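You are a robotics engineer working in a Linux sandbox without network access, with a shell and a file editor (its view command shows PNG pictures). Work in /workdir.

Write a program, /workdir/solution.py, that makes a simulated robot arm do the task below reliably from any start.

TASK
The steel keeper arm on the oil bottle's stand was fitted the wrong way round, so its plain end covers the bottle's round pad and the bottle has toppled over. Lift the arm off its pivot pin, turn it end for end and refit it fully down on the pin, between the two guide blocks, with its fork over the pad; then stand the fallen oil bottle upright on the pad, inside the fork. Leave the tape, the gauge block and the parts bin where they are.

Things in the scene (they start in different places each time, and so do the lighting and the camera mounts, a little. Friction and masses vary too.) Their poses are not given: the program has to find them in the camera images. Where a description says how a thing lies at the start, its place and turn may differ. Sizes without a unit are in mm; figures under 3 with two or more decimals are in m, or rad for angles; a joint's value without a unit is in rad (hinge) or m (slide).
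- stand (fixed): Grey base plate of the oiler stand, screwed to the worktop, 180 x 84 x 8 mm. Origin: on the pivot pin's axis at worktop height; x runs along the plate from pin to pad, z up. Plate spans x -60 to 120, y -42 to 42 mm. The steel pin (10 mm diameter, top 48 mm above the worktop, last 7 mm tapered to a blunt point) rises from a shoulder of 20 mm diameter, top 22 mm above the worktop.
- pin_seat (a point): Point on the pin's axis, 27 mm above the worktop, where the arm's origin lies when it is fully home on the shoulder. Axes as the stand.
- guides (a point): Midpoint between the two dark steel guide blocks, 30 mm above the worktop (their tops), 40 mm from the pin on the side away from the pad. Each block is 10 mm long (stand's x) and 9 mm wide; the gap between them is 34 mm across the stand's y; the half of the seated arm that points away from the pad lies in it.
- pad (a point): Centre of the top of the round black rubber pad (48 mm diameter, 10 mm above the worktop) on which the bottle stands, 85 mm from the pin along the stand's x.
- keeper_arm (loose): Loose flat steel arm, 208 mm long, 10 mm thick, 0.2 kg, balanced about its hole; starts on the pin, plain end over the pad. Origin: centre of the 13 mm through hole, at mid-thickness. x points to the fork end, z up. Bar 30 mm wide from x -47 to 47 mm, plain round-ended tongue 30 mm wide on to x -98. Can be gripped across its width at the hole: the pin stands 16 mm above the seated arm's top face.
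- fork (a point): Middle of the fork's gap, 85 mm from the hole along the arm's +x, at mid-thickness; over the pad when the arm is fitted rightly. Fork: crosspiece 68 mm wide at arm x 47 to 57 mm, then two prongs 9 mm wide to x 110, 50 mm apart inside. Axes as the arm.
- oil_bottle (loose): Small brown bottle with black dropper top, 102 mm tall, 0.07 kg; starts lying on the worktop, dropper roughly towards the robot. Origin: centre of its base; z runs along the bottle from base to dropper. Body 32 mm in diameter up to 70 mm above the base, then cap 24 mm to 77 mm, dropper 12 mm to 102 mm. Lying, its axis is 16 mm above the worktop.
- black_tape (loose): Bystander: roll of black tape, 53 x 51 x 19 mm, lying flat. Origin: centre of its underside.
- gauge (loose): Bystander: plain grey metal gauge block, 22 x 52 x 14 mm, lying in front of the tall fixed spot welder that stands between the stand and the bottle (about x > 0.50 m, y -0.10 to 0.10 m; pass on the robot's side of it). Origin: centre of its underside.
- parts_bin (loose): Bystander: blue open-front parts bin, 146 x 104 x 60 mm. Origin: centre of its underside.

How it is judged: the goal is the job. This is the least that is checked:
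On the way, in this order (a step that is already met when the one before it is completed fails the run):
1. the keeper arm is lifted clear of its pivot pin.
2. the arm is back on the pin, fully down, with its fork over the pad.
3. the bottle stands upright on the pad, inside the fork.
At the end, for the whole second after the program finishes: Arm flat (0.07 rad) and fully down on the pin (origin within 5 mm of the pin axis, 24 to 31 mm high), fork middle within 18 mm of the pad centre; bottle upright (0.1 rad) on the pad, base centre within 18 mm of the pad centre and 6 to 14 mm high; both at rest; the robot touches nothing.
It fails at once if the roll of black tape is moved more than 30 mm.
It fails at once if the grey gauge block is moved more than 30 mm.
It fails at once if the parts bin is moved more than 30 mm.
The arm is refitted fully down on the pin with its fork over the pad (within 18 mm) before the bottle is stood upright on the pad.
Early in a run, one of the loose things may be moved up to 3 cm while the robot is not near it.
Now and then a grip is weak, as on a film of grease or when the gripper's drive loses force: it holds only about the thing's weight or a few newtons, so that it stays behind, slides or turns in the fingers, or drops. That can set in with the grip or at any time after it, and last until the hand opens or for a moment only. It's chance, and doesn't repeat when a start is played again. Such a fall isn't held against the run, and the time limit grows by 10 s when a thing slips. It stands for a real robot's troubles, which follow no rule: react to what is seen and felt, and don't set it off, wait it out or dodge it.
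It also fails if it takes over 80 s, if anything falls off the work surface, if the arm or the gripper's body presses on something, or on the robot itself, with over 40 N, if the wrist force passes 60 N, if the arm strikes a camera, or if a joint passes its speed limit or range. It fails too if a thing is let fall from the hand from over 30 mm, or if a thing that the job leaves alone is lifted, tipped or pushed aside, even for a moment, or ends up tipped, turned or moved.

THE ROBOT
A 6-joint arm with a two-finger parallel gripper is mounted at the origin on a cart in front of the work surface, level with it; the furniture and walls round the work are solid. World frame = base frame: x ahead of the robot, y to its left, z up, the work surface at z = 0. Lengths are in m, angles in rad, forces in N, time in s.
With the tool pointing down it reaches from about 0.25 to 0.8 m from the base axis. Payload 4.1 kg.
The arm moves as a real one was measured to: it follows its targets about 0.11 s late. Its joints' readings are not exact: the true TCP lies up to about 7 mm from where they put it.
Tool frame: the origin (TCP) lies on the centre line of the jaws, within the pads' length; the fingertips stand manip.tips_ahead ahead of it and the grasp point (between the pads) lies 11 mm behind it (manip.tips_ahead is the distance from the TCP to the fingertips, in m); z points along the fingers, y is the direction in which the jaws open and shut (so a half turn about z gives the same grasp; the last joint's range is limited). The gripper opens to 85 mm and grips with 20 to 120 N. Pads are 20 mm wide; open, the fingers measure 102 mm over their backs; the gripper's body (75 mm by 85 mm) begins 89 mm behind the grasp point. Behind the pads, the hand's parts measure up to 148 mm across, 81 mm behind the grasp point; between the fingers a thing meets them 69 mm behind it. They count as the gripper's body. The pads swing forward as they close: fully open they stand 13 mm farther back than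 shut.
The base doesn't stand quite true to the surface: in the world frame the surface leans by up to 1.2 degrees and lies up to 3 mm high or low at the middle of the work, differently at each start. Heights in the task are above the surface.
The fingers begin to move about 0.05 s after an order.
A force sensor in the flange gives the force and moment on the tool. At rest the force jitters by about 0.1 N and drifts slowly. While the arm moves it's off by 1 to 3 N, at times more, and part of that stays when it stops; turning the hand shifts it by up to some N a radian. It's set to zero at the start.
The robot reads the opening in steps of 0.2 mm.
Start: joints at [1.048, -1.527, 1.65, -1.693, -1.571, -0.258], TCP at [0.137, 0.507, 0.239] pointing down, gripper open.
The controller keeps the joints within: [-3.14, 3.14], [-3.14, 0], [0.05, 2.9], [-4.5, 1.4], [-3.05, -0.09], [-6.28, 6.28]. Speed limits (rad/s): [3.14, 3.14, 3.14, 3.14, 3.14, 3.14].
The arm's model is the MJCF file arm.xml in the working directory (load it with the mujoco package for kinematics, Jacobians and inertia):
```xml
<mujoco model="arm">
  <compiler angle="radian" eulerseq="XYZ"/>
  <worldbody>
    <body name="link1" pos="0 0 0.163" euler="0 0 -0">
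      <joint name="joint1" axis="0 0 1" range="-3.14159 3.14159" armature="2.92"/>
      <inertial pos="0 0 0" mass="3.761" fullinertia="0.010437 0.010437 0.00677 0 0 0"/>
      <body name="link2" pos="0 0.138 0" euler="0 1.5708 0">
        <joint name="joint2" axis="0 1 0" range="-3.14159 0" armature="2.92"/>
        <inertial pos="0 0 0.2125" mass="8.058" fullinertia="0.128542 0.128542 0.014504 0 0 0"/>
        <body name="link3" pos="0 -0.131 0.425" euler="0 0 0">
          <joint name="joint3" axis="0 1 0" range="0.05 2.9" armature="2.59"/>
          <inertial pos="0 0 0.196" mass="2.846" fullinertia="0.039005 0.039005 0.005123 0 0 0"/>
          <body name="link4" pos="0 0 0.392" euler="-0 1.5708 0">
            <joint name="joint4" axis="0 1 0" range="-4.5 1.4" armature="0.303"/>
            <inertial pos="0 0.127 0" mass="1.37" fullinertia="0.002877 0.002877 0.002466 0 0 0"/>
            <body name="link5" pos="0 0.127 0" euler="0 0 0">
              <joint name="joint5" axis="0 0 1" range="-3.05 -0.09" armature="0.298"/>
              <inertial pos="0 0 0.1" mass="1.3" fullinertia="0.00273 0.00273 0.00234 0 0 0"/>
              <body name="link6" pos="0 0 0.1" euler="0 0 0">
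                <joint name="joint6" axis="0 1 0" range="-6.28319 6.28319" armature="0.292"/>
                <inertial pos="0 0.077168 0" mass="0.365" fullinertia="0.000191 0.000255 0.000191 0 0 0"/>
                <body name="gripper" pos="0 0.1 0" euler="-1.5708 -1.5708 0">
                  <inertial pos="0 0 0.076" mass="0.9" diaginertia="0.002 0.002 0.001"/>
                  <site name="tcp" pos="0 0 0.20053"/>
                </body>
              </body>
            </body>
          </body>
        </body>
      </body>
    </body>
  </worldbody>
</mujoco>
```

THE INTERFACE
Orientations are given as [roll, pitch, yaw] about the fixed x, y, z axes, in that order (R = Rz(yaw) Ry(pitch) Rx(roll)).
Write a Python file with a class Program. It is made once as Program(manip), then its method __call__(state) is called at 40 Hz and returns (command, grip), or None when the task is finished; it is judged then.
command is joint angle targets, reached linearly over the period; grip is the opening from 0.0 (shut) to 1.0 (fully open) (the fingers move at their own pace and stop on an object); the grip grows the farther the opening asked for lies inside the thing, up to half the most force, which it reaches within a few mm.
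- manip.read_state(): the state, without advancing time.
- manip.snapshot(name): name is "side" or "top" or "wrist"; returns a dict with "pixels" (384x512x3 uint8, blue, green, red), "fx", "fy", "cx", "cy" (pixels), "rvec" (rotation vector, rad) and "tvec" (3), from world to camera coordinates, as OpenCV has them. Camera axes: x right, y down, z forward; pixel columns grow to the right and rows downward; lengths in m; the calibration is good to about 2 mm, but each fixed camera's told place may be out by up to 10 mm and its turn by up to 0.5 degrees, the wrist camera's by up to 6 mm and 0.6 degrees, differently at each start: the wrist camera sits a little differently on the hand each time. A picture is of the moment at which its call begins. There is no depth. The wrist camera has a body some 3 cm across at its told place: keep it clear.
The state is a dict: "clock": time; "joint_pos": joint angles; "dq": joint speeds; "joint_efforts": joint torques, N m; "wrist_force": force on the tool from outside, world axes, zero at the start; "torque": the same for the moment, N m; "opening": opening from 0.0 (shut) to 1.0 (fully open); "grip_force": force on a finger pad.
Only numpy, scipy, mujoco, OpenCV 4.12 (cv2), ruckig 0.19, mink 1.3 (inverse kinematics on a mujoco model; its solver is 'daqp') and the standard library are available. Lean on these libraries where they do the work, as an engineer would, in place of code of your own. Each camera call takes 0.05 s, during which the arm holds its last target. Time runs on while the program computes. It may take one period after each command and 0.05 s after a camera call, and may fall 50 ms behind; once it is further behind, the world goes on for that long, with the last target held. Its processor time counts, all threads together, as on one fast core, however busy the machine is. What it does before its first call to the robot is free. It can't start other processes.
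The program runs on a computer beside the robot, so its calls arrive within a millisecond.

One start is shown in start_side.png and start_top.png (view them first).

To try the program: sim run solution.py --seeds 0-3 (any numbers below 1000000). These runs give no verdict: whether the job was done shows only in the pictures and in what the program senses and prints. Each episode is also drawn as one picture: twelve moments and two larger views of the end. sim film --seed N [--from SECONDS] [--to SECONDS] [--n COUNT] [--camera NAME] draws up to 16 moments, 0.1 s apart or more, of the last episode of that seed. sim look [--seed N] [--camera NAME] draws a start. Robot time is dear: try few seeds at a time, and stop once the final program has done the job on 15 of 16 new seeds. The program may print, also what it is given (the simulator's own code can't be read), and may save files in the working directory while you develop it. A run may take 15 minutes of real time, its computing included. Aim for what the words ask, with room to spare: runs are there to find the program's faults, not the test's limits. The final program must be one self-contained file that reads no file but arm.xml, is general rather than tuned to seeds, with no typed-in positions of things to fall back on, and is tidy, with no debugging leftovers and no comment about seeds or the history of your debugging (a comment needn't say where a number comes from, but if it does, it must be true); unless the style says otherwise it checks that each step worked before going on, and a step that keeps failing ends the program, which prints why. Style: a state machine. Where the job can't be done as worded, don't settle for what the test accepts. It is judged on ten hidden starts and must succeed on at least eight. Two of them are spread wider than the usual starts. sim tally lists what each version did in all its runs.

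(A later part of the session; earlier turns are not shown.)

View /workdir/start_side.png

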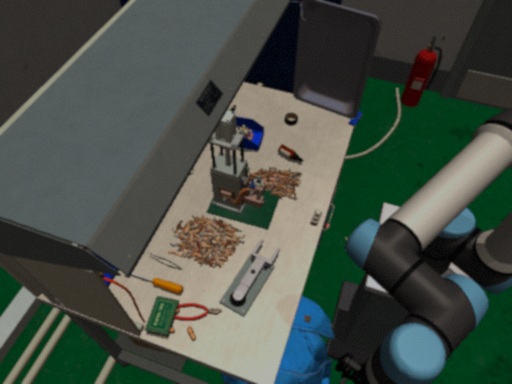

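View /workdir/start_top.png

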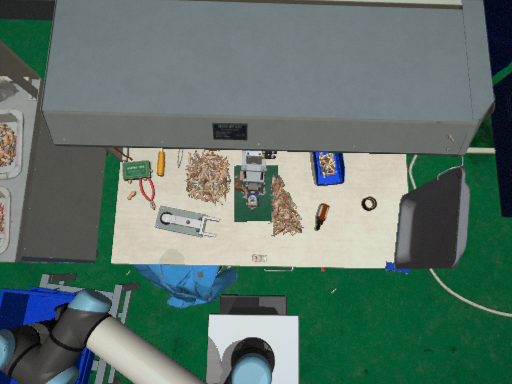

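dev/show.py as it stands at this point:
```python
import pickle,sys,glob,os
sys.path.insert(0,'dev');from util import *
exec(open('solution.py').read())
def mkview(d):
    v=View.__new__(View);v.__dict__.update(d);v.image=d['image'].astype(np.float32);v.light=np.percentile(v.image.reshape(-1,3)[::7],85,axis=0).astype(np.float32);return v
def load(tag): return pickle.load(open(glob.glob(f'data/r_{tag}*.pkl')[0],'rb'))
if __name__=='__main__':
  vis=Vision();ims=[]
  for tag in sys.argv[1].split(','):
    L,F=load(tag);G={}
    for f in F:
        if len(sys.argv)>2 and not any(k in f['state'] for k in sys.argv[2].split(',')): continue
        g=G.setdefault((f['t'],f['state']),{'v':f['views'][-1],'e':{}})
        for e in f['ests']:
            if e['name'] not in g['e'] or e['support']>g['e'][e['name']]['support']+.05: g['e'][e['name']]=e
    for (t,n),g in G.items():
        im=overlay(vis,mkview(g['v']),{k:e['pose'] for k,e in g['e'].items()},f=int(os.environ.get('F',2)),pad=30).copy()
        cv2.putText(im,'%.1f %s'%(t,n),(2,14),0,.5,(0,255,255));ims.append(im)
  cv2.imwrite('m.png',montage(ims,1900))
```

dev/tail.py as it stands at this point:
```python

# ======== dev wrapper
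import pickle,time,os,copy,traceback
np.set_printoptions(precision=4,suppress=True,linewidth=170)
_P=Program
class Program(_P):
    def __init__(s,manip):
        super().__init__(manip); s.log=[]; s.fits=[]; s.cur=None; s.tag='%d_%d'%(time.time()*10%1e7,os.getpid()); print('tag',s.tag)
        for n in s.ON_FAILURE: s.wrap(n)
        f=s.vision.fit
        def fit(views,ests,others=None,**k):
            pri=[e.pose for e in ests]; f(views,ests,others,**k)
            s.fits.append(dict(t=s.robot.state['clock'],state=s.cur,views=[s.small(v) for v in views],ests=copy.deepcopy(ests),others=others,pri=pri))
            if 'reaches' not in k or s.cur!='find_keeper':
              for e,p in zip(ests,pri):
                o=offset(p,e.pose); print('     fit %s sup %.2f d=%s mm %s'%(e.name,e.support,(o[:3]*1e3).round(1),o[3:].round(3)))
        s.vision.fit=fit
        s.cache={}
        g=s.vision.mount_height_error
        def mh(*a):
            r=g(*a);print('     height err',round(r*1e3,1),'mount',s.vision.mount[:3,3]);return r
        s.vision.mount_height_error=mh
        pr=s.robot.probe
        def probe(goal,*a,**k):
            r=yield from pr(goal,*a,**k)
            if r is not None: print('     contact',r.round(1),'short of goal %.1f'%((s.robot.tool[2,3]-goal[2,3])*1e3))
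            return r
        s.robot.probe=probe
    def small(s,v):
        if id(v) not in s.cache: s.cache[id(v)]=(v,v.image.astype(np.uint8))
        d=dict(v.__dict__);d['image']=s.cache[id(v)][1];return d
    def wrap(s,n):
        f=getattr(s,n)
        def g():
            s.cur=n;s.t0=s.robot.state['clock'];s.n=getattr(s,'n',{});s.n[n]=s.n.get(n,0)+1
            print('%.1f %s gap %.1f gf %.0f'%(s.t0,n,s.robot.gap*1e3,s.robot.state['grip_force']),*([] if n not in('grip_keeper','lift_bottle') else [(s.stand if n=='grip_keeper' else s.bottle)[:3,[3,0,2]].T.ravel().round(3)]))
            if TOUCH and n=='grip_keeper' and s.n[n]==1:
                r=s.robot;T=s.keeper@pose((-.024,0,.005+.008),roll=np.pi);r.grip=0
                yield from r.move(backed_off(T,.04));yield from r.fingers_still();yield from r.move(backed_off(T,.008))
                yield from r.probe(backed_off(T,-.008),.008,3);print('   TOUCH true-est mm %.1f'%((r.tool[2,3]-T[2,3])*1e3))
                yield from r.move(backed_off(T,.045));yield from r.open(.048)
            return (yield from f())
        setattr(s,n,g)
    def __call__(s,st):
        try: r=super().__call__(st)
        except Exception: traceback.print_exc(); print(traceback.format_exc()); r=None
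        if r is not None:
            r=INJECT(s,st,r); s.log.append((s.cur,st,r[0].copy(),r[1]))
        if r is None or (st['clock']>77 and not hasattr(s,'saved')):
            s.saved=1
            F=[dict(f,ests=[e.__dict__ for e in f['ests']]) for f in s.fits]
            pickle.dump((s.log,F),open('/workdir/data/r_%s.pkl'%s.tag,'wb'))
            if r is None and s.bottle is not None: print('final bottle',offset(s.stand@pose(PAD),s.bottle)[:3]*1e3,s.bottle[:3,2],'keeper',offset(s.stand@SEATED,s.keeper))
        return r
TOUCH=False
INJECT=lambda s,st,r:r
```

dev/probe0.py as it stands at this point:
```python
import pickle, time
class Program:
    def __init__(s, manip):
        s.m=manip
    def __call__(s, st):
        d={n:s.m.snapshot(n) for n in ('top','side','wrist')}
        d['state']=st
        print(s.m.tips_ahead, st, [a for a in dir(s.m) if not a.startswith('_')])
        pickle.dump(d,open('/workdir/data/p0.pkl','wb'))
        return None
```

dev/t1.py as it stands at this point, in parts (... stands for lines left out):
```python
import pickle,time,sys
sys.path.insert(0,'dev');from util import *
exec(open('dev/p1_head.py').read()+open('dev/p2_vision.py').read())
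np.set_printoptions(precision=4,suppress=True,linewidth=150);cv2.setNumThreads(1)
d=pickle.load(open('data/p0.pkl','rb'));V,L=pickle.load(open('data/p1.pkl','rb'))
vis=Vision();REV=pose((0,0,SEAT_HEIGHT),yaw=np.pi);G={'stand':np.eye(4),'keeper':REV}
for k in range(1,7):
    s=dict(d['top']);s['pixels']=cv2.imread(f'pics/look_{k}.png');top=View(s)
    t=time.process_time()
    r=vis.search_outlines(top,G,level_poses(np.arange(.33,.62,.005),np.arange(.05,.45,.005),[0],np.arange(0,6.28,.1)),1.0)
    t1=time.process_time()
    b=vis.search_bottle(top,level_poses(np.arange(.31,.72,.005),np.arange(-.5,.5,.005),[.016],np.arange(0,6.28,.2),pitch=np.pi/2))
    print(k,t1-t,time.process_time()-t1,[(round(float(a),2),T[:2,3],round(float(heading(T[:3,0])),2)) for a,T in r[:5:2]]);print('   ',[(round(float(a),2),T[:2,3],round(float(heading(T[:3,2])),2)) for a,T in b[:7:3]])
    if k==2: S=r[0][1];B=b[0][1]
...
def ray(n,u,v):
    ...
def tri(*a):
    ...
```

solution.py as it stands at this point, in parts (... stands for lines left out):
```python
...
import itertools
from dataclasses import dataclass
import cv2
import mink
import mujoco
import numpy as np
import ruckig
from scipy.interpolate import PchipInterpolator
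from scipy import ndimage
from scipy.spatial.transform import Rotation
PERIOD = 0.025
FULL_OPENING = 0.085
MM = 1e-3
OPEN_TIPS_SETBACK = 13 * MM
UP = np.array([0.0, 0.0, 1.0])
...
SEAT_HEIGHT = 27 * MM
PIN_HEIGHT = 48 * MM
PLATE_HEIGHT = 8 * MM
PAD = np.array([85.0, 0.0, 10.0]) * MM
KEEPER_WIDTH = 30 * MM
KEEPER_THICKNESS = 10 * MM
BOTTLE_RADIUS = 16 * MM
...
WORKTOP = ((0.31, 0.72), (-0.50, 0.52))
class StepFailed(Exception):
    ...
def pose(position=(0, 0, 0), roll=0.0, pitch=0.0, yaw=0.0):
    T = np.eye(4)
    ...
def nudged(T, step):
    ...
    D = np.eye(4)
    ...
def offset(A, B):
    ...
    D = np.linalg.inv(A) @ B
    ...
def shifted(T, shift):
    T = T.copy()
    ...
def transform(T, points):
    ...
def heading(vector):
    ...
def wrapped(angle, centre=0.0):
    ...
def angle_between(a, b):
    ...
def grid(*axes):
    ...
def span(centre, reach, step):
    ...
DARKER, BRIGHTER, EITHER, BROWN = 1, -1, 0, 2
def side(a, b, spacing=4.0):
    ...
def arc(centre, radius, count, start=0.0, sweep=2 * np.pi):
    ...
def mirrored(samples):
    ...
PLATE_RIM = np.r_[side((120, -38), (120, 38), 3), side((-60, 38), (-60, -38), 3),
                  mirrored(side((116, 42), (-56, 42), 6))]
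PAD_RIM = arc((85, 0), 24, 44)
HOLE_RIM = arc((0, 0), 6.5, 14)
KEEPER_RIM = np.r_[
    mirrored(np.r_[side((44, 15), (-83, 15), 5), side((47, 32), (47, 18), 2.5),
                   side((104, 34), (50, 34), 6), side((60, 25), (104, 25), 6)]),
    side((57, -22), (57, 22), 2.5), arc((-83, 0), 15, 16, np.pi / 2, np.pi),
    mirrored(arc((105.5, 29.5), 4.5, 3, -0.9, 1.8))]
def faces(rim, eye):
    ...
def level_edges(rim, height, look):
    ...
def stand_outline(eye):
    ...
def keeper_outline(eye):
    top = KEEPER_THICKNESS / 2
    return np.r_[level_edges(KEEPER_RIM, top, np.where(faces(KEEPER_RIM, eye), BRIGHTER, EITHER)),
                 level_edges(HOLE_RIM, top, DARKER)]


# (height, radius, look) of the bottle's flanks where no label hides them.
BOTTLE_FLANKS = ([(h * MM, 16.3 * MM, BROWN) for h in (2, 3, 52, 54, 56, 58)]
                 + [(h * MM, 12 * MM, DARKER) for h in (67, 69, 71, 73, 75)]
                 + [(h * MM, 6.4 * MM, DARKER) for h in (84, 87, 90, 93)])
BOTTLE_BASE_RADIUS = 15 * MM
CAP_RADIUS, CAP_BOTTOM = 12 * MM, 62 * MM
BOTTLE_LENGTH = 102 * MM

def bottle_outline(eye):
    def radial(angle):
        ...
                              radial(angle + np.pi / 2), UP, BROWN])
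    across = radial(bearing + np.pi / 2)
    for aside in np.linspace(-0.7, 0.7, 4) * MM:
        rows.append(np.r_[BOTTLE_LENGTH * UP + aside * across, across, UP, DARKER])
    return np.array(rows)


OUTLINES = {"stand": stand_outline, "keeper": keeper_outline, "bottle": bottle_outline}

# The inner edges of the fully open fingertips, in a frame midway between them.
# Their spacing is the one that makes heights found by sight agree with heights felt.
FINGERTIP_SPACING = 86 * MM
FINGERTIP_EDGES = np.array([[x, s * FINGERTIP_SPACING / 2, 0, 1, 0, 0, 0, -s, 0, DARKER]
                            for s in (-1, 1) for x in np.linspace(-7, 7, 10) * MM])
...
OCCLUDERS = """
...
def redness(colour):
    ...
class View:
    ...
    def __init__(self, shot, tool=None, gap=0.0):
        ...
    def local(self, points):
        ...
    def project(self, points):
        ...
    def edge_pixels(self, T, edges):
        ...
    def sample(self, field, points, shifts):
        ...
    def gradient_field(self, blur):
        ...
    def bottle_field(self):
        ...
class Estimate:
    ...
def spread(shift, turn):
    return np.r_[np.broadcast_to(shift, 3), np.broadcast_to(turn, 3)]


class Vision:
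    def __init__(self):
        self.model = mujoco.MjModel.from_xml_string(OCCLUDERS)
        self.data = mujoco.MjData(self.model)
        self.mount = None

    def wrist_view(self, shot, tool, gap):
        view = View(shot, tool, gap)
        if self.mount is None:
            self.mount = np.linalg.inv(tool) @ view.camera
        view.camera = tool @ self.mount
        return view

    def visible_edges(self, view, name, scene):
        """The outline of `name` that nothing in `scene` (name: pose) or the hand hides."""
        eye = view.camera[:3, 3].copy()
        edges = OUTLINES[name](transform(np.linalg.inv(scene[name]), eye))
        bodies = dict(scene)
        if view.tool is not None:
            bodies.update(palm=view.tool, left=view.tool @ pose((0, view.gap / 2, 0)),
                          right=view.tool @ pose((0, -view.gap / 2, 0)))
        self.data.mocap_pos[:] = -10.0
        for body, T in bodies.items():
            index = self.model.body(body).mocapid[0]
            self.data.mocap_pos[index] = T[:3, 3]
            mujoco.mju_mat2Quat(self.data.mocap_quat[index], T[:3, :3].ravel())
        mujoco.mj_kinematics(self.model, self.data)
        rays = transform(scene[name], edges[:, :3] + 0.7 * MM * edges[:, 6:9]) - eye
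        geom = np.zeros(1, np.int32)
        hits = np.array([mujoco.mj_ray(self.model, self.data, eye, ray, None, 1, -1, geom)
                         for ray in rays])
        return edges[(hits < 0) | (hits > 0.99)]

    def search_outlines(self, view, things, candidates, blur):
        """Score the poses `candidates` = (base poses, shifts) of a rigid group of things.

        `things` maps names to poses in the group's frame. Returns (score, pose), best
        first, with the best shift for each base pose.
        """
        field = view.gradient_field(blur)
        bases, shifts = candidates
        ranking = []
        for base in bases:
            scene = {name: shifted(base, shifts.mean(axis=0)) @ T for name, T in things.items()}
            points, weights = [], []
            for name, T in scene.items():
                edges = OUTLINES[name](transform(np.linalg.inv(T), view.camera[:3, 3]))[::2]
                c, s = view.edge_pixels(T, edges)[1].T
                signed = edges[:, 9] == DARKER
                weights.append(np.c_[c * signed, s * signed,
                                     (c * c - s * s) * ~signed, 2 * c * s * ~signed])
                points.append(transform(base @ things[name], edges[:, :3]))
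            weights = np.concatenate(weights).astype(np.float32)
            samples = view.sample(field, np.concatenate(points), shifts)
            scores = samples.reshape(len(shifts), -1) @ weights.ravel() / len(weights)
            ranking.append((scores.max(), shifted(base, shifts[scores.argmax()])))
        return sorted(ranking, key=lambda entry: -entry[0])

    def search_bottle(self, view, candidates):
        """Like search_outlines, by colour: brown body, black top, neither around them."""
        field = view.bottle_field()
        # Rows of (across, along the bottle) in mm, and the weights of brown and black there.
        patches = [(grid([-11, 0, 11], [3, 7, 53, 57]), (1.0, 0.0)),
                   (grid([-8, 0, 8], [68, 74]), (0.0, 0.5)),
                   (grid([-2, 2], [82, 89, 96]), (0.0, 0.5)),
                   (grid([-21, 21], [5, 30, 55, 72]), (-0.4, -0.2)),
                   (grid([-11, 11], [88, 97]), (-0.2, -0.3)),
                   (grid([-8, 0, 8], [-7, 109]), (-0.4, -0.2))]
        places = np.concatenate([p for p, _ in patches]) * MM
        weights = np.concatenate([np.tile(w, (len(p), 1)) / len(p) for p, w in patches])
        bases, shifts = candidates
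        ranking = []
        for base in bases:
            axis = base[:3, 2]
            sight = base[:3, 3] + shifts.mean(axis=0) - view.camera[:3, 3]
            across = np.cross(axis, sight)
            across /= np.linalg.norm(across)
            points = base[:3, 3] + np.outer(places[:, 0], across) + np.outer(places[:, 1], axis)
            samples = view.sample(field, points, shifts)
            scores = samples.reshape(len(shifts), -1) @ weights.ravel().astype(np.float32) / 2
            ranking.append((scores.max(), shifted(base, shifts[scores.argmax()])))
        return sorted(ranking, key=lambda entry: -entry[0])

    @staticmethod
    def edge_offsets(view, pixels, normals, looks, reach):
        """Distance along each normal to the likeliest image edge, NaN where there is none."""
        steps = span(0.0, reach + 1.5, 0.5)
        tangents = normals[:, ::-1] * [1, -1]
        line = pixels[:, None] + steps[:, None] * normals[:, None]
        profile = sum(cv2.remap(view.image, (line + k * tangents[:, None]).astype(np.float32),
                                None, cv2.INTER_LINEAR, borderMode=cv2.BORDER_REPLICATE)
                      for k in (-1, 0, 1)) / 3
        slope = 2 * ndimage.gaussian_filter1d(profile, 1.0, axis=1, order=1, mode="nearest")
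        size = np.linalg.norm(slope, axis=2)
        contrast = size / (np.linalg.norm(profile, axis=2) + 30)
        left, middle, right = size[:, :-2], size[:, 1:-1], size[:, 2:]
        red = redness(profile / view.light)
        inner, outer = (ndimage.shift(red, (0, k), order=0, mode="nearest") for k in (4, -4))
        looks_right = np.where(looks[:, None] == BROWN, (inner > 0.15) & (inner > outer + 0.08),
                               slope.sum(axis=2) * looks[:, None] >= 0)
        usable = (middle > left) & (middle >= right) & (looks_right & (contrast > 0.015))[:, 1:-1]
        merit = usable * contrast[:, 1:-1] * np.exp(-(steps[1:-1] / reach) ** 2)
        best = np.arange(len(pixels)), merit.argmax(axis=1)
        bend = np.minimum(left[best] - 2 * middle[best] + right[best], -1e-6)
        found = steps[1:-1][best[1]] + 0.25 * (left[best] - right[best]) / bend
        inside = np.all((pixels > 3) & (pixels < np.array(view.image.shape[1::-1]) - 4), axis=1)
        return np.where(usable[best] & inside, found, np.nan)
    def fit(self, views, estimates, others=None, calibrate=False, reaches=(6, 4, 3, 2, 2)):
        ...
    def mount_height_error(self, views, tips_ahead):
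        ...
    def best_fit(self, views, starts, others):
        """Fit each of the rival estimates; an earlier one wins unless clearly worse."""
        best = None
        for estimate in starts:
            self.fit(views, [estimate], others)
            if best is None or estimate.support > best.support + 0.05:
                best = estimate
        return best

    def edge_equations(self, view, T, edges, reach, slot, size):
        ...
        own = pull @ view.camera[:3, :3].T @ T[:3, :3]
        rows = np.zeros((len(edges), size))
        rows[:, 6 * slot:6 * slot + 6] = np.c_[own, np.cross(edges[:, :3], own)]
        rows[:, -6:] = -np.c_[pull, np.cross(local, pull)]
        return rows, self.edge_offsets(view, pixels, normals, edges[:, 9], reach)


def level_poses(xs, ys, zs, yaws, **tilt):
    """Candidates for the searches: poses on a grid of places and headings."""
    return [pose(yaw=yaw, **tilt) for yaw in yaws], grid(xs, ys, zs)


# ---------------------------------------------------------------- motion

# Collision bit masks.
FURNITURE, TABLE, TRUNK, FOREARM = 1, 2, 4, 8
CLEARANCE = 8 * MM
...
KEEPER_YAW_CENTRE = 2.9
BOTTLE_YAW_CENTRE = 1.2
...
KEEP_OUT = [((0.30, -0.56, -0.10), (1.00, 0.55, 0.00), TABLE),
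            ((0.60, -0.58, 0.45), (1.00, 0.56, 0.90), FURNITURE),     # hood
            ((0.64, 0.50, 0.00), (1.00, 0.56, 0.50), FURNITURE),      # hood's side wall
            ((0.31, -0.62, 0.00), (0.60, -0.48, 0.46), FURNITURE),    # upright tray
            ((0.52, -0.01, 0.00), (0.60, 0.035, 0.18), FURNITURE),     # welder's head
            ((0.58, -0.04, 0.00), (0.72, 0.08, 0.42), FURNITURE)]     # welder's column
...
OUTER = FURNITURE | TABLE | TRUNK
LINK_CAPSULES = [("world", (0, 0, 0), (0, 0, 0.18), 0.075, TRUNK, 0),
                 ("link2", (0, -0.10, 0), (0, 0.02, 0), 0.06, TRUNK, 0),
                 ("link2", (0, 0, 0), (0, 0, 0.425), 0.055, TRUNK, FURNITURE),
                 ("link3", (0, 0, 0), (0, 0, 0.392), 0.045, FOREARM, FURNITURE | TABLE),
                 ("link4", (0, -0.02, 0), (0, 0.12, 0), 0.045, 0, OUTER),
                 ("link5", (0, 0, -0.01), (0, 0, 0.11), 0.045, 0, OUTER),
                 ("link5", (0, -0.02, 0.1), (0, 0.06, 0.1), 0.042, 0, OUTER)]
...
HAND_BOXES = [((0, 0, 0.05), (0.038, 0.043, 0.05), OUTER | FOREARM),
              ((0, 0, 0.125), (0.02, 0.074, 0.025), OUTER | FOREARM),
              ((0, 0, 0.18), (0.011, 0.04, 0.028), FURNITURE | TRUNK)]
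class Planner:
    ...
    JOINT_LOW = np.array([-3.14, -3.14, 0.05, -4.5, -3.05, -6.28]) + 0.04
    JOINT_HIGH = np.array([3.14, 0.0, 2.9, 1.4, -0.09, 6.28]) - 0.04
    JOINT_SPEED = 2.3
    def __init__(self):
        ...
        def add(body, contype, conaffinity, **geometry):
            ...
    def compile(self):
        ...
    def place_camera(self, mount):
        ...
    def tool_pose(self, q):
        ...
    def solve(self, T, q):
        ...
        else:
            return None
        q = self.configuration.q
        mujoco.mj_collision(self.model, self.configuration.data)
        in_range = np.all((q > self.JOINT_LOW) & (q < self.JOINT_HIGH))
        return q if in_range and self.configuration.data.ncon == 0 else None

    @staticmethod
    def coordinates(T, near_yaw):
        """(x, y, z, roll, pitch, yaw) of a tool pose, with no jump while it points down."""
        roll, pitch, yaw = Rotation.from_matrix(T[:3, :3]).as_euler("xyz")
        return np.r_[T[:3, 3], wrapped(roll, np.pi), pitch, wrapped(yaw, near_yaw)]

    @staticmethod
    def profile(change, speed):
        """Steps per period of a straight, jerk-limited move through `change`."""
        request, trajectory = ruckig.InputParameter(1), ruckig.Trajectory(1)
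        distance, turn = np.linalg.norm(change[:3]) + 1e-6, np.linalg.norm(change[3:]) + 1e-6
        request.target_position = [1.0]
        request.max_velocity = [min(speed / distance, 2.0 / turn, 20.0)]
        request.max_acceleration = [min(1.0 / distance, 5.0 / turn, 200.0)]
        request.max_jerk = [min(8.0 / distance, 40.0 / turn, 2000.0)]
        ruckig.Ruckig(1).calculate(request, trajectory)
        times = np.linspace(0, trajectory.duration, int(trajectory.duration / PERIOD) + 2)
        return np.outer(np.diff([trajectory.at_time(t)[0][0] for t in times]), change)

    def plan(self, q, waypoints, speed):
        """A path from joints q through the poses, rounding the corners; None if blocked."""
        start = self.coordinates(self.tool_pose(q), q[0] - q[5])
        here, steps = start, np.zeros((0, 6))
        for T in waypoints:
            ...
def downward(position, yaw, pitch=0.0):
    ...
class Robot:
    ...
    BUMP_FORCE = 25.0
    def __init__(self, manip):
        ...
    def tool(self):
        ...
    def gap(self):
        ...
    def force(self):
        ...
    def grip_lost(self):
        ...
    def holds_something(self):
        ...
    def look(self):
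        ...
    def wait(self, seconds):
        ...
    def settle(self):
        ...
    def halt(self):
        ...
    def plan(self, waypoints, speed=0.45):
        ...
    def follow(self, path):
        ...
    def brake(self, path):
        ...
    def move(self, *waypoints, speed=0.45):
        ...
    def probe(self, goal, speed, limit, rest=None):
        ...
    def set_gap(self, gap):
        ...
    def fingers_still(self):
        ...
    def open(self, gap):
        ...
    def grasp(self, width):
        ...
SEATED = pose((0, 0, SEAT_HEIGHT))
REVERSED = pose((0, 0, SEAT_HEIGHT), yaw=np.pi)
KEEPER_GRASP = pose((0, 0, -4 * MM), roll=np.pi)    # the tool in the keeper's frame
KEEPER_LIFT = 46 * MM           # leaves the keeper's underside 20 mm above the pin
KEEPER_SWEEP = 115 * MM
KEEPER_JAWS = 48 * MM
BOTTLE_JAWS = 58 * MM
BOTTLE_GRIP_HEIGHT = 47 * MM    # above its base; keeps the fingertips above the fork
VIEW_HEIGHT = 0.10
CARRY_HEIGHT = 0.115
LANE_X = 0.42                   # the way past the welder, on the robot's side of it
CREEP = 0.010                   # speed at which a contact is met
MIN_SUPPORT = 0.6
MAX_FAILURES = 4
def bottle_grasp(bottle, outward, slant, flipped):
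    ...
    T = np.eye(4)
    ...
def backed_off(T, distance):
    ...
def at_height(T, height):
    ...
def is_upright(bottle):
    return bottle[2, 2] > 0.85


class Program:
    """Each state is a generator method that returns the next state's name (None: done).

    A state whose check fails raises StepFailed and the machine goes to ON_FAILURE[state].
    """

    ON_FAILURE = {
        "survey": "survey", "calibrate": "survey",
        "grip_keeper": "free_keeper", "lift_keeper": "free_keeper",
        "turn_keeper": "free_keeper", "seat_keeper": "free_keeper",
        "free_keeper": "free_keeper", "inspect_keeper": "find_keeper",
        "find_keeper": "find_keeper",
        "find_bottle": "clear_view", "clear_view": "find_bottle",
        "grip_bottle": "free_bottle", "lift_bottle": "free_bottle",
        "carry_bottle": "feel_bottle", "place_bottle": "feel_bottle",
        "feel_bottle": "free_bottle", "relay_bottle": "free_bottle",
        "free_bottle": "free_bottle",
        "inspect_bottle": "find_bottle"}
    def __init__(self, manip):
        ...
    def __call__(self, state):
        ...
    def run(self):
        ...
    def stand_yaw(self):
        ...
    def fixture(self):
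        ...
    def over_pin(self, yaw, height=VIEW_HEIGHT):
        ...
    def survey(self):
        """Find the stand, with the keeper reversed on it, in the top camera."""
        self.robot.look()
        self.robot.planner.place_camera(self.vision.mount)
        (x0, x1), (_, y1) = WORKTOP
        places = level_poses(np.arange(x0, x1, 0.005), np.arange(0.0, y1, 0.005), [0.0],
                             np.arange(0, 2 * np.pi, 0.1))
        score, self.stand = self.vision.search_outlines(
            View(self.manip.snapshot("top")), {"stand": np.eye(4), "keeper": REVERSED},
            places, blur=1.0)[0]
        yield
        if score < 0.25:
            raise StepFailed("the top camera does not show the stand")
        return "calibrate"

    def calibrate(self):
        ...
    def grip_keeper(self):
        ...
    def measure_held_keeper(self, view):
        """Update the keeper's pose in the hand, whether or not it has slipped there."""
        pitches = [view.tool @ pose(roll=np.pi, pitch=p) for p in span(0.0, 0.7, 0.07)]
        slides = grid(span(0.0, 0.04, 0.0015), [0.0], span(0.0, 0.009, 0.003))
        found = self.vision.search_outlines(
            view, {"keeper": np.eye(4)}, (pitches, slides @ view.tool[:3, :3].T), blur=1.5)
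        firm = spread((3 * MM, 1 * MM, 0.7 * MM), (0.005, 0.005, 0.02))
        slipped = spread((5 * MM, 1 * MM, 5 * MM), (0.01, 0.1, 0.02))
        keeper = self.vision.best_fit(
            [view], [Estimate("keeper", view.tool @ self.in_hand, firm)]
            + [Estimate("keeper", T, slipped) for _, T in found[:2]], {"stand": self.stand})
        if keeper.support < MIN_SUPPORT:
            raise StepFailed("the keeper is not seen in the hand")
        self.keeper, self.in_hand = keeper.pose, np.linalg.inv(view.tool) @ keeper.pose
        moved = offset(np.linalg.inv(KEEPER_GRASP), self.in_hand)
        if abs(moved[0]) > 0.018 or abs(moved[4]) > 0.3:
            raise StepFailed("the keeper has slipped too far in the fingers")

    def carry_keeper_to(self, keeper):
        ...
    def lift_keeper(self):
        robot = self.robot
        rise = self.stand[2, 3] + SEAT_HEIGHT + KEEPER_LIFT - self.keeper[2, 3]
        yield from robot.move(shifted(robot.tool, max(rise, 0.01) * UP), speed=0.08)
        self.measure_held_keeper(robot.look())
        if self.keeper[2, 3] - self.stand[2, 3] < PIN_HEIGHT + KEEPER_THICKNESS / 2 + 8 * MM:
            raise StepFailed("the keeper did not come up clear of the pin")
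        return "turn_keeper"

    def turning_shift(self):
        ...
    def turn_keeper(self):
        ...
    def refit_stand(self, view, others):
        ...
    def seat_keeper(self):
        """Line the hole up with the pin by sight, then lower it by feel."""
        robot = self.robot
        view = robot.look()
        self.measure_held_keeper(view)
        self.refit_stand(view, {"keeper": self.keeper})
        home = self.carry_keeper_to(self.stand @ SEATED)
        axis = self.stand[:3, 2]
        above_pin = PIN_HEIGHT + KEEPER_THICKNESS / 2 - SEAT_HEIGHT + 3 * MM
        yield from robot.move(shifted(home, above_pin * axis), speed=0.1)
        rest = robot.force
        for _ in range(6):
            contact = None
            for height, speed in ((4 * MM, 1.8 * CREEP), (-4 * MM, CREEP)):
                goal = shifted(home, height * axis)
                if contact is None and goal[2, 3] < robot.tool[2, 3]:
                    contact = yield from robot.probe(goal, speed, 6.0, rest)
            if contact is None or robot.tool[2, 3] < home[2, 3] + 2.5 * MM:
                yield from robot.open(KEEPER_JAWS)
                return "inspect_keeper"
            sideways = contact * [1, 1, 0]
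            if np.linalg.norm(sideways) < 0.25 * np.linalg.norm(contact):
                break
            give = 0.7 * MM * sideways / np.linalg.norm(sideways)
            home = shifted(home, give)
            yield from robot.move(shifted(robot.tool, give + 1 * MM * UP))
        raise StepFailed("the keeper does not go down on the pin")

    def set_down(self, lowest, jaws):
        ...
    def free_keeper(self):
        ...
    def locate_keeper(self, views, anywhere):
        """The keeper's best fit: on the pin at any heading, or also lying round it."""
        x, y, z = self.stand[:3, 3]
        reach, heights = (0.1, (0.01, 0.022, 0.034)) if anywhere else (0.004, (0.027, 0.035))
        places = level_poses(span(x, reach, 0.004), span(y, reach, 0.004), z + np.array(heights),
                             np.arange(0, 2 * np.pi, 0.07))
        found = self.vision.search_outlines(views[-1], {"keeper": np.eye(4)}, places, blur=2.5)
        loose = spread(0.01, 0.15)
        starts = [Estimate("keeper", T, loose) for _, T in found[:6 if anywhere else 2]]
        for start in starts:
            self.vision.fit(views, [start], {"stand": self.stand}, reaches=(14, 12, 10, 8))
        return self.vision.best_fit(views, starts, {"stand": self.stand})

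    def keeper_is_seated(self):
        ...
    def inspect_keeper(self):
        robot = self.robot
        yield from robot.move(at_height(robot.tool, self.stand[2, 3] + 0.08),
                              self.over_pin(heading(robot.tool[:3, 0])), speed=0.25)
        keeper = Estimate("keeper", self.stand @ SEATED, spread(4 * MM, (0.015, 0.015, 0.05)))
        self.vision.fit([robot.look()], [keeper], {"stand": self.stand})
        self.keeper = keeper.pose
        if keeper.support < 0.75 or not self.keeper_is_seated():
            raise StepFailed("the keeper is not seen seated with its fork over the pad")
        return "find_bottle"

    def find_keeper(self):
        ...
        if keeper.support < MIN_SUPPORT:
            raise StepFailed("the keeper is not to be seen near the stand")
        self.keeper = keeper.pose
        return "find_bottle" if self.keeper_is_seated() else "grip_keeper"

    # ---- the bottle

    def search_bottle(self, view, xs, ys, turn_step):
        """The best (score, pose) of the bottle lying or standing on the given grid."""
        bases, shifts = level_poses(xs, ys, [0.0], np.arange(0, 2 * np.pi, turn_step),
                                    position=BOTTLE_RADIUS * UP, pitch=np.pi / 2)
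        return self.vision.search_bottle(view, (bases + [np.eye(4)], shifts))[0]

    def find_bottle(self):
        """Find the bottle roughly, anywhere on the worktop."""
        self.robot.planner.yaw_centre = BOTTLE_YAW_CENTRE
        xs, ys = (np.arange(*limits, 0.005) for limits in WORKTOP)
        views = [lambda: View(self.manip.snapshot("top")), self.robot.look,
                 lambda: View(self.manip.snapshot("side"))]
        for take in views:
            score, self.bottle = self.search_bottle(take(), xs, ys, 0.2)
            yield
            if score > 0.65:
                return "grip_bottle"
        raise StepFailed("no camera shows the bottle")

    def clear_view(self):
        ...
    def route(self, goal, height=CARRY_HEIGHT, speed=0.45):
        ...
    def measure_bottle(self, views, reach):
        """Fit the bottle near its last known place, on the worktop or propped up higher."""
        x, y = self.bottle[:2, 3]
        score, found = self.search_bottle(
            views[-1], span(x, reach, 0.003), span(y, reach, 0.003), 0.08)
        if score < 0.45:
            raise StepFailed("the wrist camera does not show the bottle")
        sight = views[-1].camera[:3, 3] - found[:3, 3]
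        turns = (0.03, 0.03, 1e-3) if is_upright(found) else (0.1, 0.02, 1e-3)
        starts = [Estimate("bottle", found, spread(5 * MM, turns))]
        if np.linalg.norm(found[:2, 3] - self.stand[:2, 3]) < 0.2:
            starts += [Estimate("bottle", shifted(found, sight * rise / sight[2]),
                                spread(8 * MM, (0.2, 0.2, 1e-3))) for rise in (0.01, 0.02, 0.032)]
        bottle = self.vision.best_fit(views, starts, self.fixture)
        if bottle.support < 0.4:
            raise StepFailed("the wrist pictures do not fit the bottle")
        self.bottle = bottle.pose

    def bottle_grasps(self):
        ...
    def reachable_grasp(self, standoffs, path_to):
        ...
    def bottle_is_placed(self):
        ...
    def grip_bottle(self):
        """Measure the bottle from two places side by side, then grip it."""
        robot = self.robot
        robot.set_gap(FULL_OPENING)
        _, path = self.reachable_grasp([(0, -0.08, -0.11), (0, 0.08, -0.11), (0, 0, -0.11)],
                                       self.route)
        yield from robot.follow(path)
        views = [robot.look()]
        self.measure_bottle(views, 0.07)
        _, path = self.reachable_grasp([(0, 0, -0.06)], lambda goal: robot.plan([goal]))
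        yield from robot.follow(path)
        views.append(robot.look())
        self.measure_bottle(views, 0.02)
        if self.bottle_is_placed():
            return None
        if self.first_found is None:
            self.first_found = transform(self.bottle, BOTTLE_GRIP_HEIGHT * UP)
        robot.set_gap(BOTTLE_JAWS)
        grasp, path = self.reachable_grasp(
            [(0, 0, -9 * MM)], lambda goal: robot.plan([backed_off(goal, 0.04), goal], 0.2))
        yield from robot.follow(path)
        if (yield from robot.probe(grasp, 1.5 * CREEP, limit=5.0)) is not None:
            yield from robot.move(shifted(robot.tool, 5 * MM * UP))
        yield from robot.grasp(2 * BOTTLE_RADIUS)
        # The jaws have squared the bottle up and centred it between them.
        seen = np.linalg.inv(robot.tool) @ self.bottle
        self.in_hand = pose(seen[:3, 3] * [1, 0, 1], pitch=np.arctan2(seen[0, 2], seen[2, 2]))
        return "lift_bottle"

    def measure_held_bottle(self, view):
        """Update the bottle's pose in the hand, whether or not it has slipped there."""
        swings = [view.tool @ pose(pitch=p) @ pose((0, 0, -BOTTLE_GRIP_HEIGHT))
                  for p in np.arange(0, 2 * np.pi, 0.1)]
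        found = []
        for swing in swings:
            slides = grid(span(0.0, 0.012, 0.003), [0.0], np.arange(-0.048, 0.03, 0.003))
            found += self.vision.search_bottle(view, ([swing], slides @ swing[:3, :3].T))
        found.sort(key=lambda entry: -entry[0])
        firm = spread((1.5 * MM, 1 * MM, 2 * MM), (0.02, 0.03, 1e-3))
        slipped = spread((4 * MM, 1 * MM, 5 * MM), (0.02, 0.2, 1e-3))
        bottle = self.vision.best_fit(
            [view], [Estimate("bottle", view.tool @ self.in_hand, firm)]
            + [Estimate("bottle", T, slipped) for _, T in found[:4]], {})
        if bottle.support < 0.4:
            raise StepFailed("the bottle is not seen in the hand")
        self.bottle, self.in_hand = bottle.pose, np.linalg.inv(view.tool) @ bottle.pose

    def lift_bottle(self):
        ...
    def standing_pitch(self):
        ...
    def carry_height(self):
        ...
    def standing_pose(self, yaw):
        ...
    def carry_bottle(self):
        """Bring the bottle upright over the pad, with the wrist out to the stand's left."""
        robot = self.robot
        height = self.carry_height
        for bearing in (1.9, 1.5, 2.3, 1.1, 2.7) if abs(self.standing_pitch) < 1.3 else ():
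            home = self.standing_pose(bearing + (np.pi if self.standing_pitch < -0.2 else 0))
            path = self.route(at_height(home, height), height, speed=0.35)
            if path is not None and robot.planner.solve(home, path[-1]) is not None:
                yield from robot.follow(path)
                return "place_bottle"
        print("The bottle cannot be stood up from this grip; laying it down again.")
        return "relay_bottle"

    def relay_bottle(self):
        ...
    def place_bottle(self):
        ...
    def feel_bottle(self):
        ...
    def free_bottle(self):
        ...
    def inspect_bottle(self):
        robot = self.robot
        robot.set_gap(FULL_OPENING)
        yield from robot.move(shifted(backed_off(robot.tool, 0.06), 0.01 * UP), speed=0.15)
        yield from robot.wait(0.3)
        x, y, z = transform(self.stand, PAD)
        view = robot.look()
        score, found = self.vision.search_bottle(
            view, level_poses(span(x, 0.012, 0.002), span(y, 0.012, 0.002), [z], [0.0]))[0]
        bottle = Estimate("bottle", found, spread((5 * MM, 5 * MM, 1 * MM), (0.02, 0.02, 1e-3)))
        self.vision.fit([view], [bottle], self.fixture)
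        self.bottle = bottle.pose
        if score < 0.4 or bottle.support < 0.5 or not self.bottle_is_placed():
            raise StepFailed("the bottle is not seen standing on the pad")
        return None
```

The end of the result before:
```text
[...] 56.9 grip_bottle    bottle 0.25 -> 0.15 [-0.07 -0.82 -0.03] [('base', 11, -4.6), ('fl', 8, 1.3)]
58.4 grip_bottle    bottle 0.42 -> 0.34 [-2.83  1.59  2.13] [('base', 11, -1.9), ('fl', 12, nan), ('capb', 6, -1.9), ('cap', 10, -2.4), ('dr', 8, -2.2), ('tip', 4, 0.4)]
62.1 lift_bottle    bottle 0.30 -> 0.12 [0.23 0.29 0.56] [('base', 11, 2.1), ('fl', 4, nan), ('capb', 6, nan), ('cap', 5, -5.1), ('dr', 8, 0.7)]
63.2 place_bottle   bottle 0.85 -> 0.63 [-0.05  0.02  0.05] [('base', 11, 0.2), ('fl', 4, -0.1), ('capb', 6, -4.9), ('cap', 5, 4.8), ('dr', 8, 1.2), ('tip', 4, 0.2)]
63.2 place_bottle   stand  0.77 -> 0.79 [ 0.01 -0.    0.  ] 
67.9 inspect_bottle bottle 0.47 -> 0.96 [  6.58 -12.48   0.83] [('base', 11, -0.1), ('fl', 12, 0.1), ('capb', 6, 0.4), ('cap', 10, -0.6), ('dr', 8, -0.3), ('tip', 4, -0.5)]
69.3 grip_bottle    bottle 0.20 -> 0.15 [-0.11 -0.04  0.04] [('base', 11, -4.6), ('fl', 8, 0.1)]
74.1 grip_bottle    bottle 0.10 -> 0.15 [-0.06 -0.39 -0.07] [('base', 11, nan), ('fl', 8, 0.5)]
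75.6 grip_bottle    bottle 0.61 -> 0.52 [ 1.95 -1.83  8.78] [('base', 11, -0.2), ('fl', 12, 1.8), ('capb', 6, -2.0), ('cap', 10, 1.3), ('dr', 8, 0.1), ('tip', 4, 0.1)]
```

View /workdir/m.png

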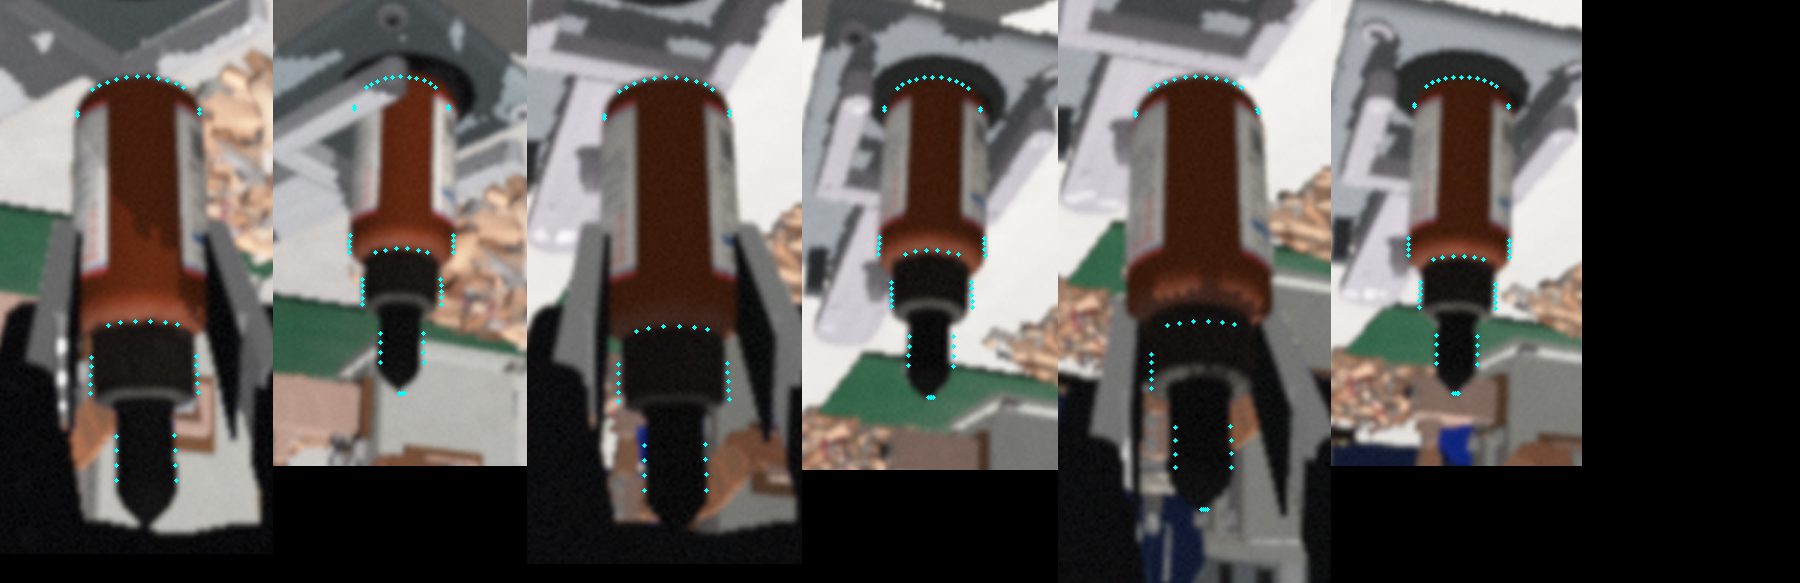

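```bash
cd /workdir; python - <<'E'
s=open('solution.py').read()
def rep(a,b):
    global s
    assert s.count(a)==1,(a,s.count(a)); s=s.replace(a,b)
rep("(h * MM, 12 * MM, DARKER)","(h * MM, 11.6 * MM, DARKER)")
a=s.index("    def search_bottle(self, view, candidates)");b=s.index("    @staticmethod\n    def edge_offsets")
s=s[:a]+'''    @staticmethod
    def search_bottle(view, candidates):
        """Like search_outlines, by colour: brown body, black top, neither around them."""
        field = view.bottle_field()
        across, along, radius = BOTTLE_SPOTS[:, :3].T
        toward = np.sqrt(np.maximum(radius ** 2 - across ** 2, 0))
        weights = BOTTLE_SPOTS[:, 3:].ravel().astype(np.float32)
        ranking = []
        for base, shifts in candidates:
            axis = base[:3, 2]
            aside = np.cross(axis, view.camera[:3, 3] - base[:3, 3] - shifts.mean(axis=0))
            aside /= np.linalg.norm(aside)
            points = base[:3, 3] + np.c_[across, along, toward] @ [aside, axis,
                                                                   np.cross(aside, axis)]
            scores = view.sample(field, points, shifts).reshape(len(shifts), -1) @ weights
            ranking.append((scores.max(), shifted(base, shifts[scores.argmax()])))
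        return sorted(ranking, key=lambda entry: -entry[0])

'''+s[b:]
rep('''OUTLINES = {''','''def spots(across, along, radius, brown, black):
    """Rows of (across, along, radius of the surface there, weight of brown, weight of black)."""
    places = grid(across, along, [radius]) * MM
    return np.c_[places, np.tile([brown, black], (len(places), 1)) / len(places)]


# The label may hide the middle of the body, so that counts for little.
BOTTLE_SPOTS = np.r_[spots([-12, -4, 4, 12], [52, 55, 58], 16, 0.35, 0.0),
                     spots([-12, -4, 4, 12], [2, 18, 34], 16, 0.15, -0.1),
                     spots([-8, 0, 8], [66, 73], 12, -0.1, 0.25),
                     spots([-3, 3], [83, 90, 97], 5, 0.0, 0.25),
                     spots([-21, 21], [5, 30, 55, 72], 0, -0.2, -0.1),
                     spots([-11, 11], [88, 97], 0, -0.1, -0.15),
                     spots([-8, 0, 8], [-6], 16, -0.1, -0.03),
                     spots([-6, 0, 6], [108], 0, -0.05, -0.07)]

OUTLINES = {''')
rep('''        """Score the poses `candidates` = (base poses, shifts) of a rigid group of things.

        `things` maps names to poses in the group's frame. Returns (score, pose), best
        first, with the best shift for each base pose.
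''','''        """Rank candidate poses of a rigid group of things by how well the edges agree.

        `things` maps names to poses in the group's frame; a candidate is a base pose with
        an array of shifts. Returns (score, pose) at each one's best shift, best first.
''')
rep('''        bases, shifts = candidates
        ranking = []
        for base in bases:''','''        ranking = []
        for base, shifts in candidates:''')
rep('''def level_poses(xs, ys, zs, yaws, **tilt):
    """Candidates for the searches: poses on a grid of places and headings."""
    return [pose(yaw=yaw, **tilt) for yaw in yaws], grid(xs, ys, zs)''','''def grid_poses(xs, ys, zs, yaws=(0.0,), pitch=0.0):
    """Candidates for the searches: poses on a grid of places and headings."""
    shifts = grid(xs, ys, zs)
    return [(pose(pitch=pitch, yaw=yaw), shifts) for yaw in yaws]''')
s=s.replace("level_poses(","grid_poses(")
rep('''        pitches = [view.tool @ pose(roll=np.pi, pitch=p) for p in span(0.0, 0.7, 0.07)]
        slides = grid(span(0.0, 0.04, 0.0015), [0.0], span(0.0, 0.009, 0.003))
        found = self.vision.search_outlines(
            view, {"keeper": np.eye(4)}, (pitches, slides @ view.tool[:3, :3].T), blur=1.5)''','''        slides = grid(span(0.0, 0.04, 0.0015), [0.0], span(0.0, 0.009, 0.003))
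        slips = [(view.tool @ pose(roll=np.pi, pitch=pitch), slides @ view.tool[:3, :3].T)
                 for pitch in span(0.0, 0.7, 0.07)]
        found = self.vision.search_outlines(view, {"keeper": np.eye(4)}, slips, blur=1.5)''')
rep("abs(moved[4]) > 0.3","abs(moved[4]) > 0.45")
rep("best.support + 0.05","best.support + 0.08")
rep('''        rise = self.stand[2, 3] + SEAT_HEIGHT + KEEPER_LIFT - self.keeper[2, 3]
''','''        if robot.grip_lost:
            return "free_keeper"
        rise = self.stand[2, 3] + SEAT_HEIGHT + KEEPER_LIFT - (robot.tool @ self.in_hand)[2, 3]
''')
rep('"seat_keeper": "free_keeper"','"seat_keeper": "lift_keeper"')
rep("home[2, 3] + 2.5 * MM","home[2, 3] + 4 * MM")
rep("loose = spread(0.01, 0.15)","loose = spread(0.01, (0.015, 0.1, 0.1))")
rep("keeper.support < 0.75 or","keeper.support < 0.65 or")
a=s.index("    def search_bottle(self, view, xs");b=s.index("    def find_bottle")
s=s[:a]+'''    def bottle_sightings(self, view, xs, ys, turn_step):
        """The best (score, pose) of the bottle lying and of it standing, the better first."""
        lying = grid_poses(xs, ys, [BOTTLE_RADIUS], np.arange(0, 2 * np.pi, turn_step), np.pi / 2)
        standing = grid_poses(xs, ys, [PAD[2] / 2])
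        return sorted((self.vision.search_bottle(view, poses)[0] for poses in (lying, standing)),
                      key=lambda entry: -entry[0])

'''+s[b:]
rep("self.search_bottle(take(), xs, ys, 0.2)","self.bottle_sightings(take(), xs, ys, 0.2)[0]")
rep("if score > 0.65:","if score > 0.6:")
a=s.index("        x, y = self.bottle[:2, 3]\n");b=s.index("        bottle = self.vision.best_fit(views, starts, self.fixture)")
s=s[:a]+'''        middle = transform(self.bottle, BOTTLE_GRIP_HEIGHT * UP)
        xs, ys = (span(centre, reach + BOTTLE_GRIP_HEIGHT, 0.003) for centre in middle[:2])
        sightings = self.bottle_sightings(views[-1], xs, ys, 0.08)
        if sightings[0][0] < 0.4:
            raise StepFailed("the wrist camera does not show the bottle")
        by_stand = np.linalg.norm(middle[:2] - transform(self.stand, PAD / 2)[:2]) < 0.16
        starts = []
        for found in (T for score, T in sightings if score > sightings[0][0] - 0.15):
            turns = (0.03, 0.03, 1e-3) if is_upright(found) else (0.1, 0.02, 1e-3)
            starts.append(Estimate("bottle", found, spread(5 * MM, turns)))
            sight = views[-1].camera[:3, 3] - found[:3, 3]
            for rise in (0.01, 0.02, 0.032) if by_stand else ():
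                starts.append(Estimate("bottle", shifted(found, sight * rise / sight[2]),
                                       spread(8 * MM, (0.2, 0.2, 1e-3))))
'''+s[b:]
rep("self.measure_bottle(views, 0.07)","self.measure_bottle(views, 0.06)")
rep('''self.reachable_grasp([(0, -0.08, -0.11), (0, 0.08, -0.11), (0, 0, -0.11)],
                                       self.route)''','''self.reachable_grasp(
            [(-0.03, -0.08, -0.11), (-0.03, 0.08, -0.11), (0, 0, -0.11)], self.route)''')
a=s.index("        swings = [view.tool");b=s.index("        firm = spread((1.5")
s=s[:a]+'''        slides = grid(span(0.0, 0.012, 0.003), [0.0], np.arange(-0.096, -0.018, 0.003))
        swings = [view.tool @ pose(pitch=pitch) for pitch in np.arange(0, 2 * np.pi, 0.1)]
        found = self.vision.search_bottle(view, [(T, slides @ T[:3, :3].T) for T in swings])
'''+s[b:]
a=s.index("        x, y, z = transform(self.stand, PAD)\n")
s=s[:a]+'''        pad = self.stand @ pose(PAD)
        view = robot.look()
        near = grid_poses(span(pad[0, 3], 0.012, 0.002), span(pad[1, 3], 0.012, 0.002), [pad[2, 3]])
        score, found = self.vision.search_bottle(view, near)[0]
        standing = spread((5 * MM, 5 * MM, 1 * MM), (0.015, 0.015, 1e-3))
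        bottle = self.vision.best_fit(
            [view], [Estimate("bottle", T, standing) for T in (pad, found)], self.fixture)
        self.bottle = bottle.pose
        if score < 0.4 or bottle.support < 0.5 or not self.bottle_is_placed():
            raise StepFailed("the bottle is not seen standing on the pad")
        return None
'''
open('solution.py','w').write(s)
s=open('dev/tail.py').read()
s=s.replace("if 'reaches' not in k or s.cur!='find_keeper':","if not s.inbest and ('reaches' not in k or s.cur!='find_keeper'):")
s=s.replace("        s.cache={}\n","""        s.cache={};s.inbest=False
        bf=s.vision.best_fit
        def best(views,starts,others):
            pri=[e.pose for e in starts];s.inbest=True;r=bf(views,starts,others);s.inbest=False
            i=[e is r for e in starts].index(True);o=offset(pri[0],r.pose)
            print('     best %s #%d of %s d0=%s %s'%(r.name,i,np.array([e.support for e in starts]).round(2),(o[:3]*1e3).round(1),o[3:].round(2)));return r
        s.vision.best_fit=best
        sb=s.vision.search_bottle;s.sc=[]
        def sbb(*a):
            r=sb(*a);s.sc.append(round(float(r[0][0]),2));return r
        s.vision.search_bottle=sbb
""").replace("            if r is None and s.bottle","            print('bottle scores',s.sc)\n            if r is None and s.bottle")
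open('dev/tail.py','w').write(s)
E
cat > dev/t4.py <<'E'
import sys;sys.path.insert(0,'dev')
from show import *
np.set_printoptions(precision=3,suppress=True,linewidth=170)
d=pickle.load(open('data/p0.pkl','rb'))
class M: tips_ahead=.008
P=Program(M());xs,ys=(np.arange(*l,.005) for l in WORKTOP)
for k in range(1,7):
    s=dict(d['top']);s['pixels']=cv2.imread(f'pics/look_{k}.png');top=View(s)
    r=P.bottle_sightings(top,xs,ys,.2);r2=P.bottle_sightings(top,xs,ys[ys>-.15],.2)
    print([(round(float(a),2),T[:2,3]) for a,T in r+r2])
r=P.bottle_sightings(View(d['side']),xs,ys,.2);print([(round(float(a),2),T[:2,3]) for a,T in r])
P.vision.mount=np.eye(4)
for p in sorted(glob.glob('data/r_*')):
    L,F=pickle.load(open(p,'rb'));seen=set()
    for f in F:
        if f['t'] in seen or f['state'] not in('grip_bottle','lift_bottle','place_bottle'): continue
        seen.add(f['t']);V=[mkview(v) for v in f['views']];P.bottle=f['ests'][0]['pose']
        if f['state']=='grip_bottle':
            P.stand,P.keeper=f['others']['stand'],f['others']['keeper']
            sc=[round(float(a),2) for a,_ in P.bottle_sightings(V[-1],span(P.bottle[0,3],.1,.003),span(P.bottle[1,3],.1,.003),.08)]
            try: P.measure_bottle(V,.05);print(f['t'],sc,P.bottle[:3,3],P.bottle[:3,2])
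            except StepFailed as e: print(f['t'],sc,e)
        else:
            true=np.linalg.inv(V[0].tool)@P.bottle;P.in_hand=true@pose((0,0,.015),pitch=.4)
            try: P.measure_held_bottle(V[0]);print(f['t'],'held from wrong prior',offset(true,P.in_hand))
            except StepFailed as e: print(f['t'],e)
E
python dev/t4.py
```

```text
[(0.88, array([ 0.48 , -0.255])), (0.46, array([ 0.685, -0.055])), (0.41, array([0.715, 0.12 ])), (0.4, array([ 0.68 , -0.045]))]
[(0.84, array([ 0.635, -0.3  ])), (0.4, array([ 0.715, -0.025])), (0.41, array([ 0.71 , -0.015])), (0.36, array([0.675, 0.035]))]
[(0.76, array([ 0.6 , -0.27])), (0.36, array([ 0.705, -0.03 ])), (0.4, array([ 0.7  , -0.025])), (0.37, array([ 0.635, -0.045]))]
[(0.83, array([ 0.465, -0.245])), (0.4, array([ 0.7  , -0.035])), (0.42, array([ 0.695, -0.03 ])), (0.39, array([0.715, 0.06 ]))]
[(0.81, array([ 0.48, -0.26])), (0.44, array([ 0.675, -0.02 ])), (0.43, array([ 0.67 , -0.015])), (0.42, array([0.62 , 0.025]))]
[(0.78, array([ 0.55, -0.3 ])), (0.41, array([ 0.695, -0.035])), (0.43, array([ 0.69 , -0.025])), (0.4, array([ 0.62 , -0.015]))]
[(0.67, array([ 0.64 , -0.315])), (0.45, array([ 0.595, -0.005]))]
22.9417 [0.9, 0.25] [ 0.671 -0.335  0.017] [-0.981  0.196  0.002]
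23.9667 [0.93, 0.35] [ 0.671 -0.334  0.017] [-0.98   0.2    0.008]
29.65 [0.86, 0.26] [ 0.671 -0.335  0.016] [-0.983  0.184 -0.002]
30.725 [0.93, 0.31] [ 0.671 -0.335  0.017] [-0.982  0.189  0.005]
36.5417 [0.8, 0.27] [ 0.672 -0.336  0.016] [-0.981  0.194 -0.   ]
37.4917 [0.92, 0.32] [ 0.671 -0.335  0.017] [-0.982  0.188  0.   ]
43.2583 [0.77, 0.26] [ 0.671 -0.337  0.016] [-0.981  0.193  0.001]
44.2083 [0.93, 0.3] [ 0.672 -0.336  0.017] [-0.983  0.183  0.002]
23.2417 [0.8, 0.25] [ 0.632 -0.266  0.016] [-0.956  0.293  0.   ]
24.1917 [0.95, 0.3] [ 0.635 -0.266  0.015] [-0.966  0.258 -0.008]
27.2917 held from wrong prior [-0.002 -0.     0.001 -0.002  0.022  0.   ]
30.8833 held from wrong prior [-0.001 -0.     0.001 -0.001  0.013 -0.   ]
43.3833 [0.86, 0.24] [ 0.502 -0.26   0.015] [-0.984  0.176 -0.004]
44.3583 [0.92, 0.32] [ 0.504 -0.261  0.013] [-0.986  0.169 -0.014]
47.5583 held from wrong prior [-0.001  0.     0.    -0.     0.024 -0.   ]
51.0583 held from wrong prior [ 0.001  0.    -0.001 -0.003  0.056 -0.   ]
56.9083 [0.7, 0.52] [0.439 0.331 0.004] [-0.002 -0.013  1.   ]
58.3833 [0.63, 0.53] [0.435 0.34  0.011] [-0.012 -0.012  1.   ]
62.1083 held from wrong prior [-0.007  0.001 -0.016  0.011 -0.039  0.001]
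63.225 held from wrong prior [-0.001 -0.     0.003  0.013 -0.212  0.002]
69.2833 [0.69, 0.51] [0.439 0.332 0.007] [-0.003 -0.027  1.   ]
74.1 [0.7, 0.53] [0.438 0.335 0.009] [-0.03  -0.032  0.999]
75.6 [0.82, 0.66] [0.434 0.337 0.012] [0.009 0.002 1.   ]
```

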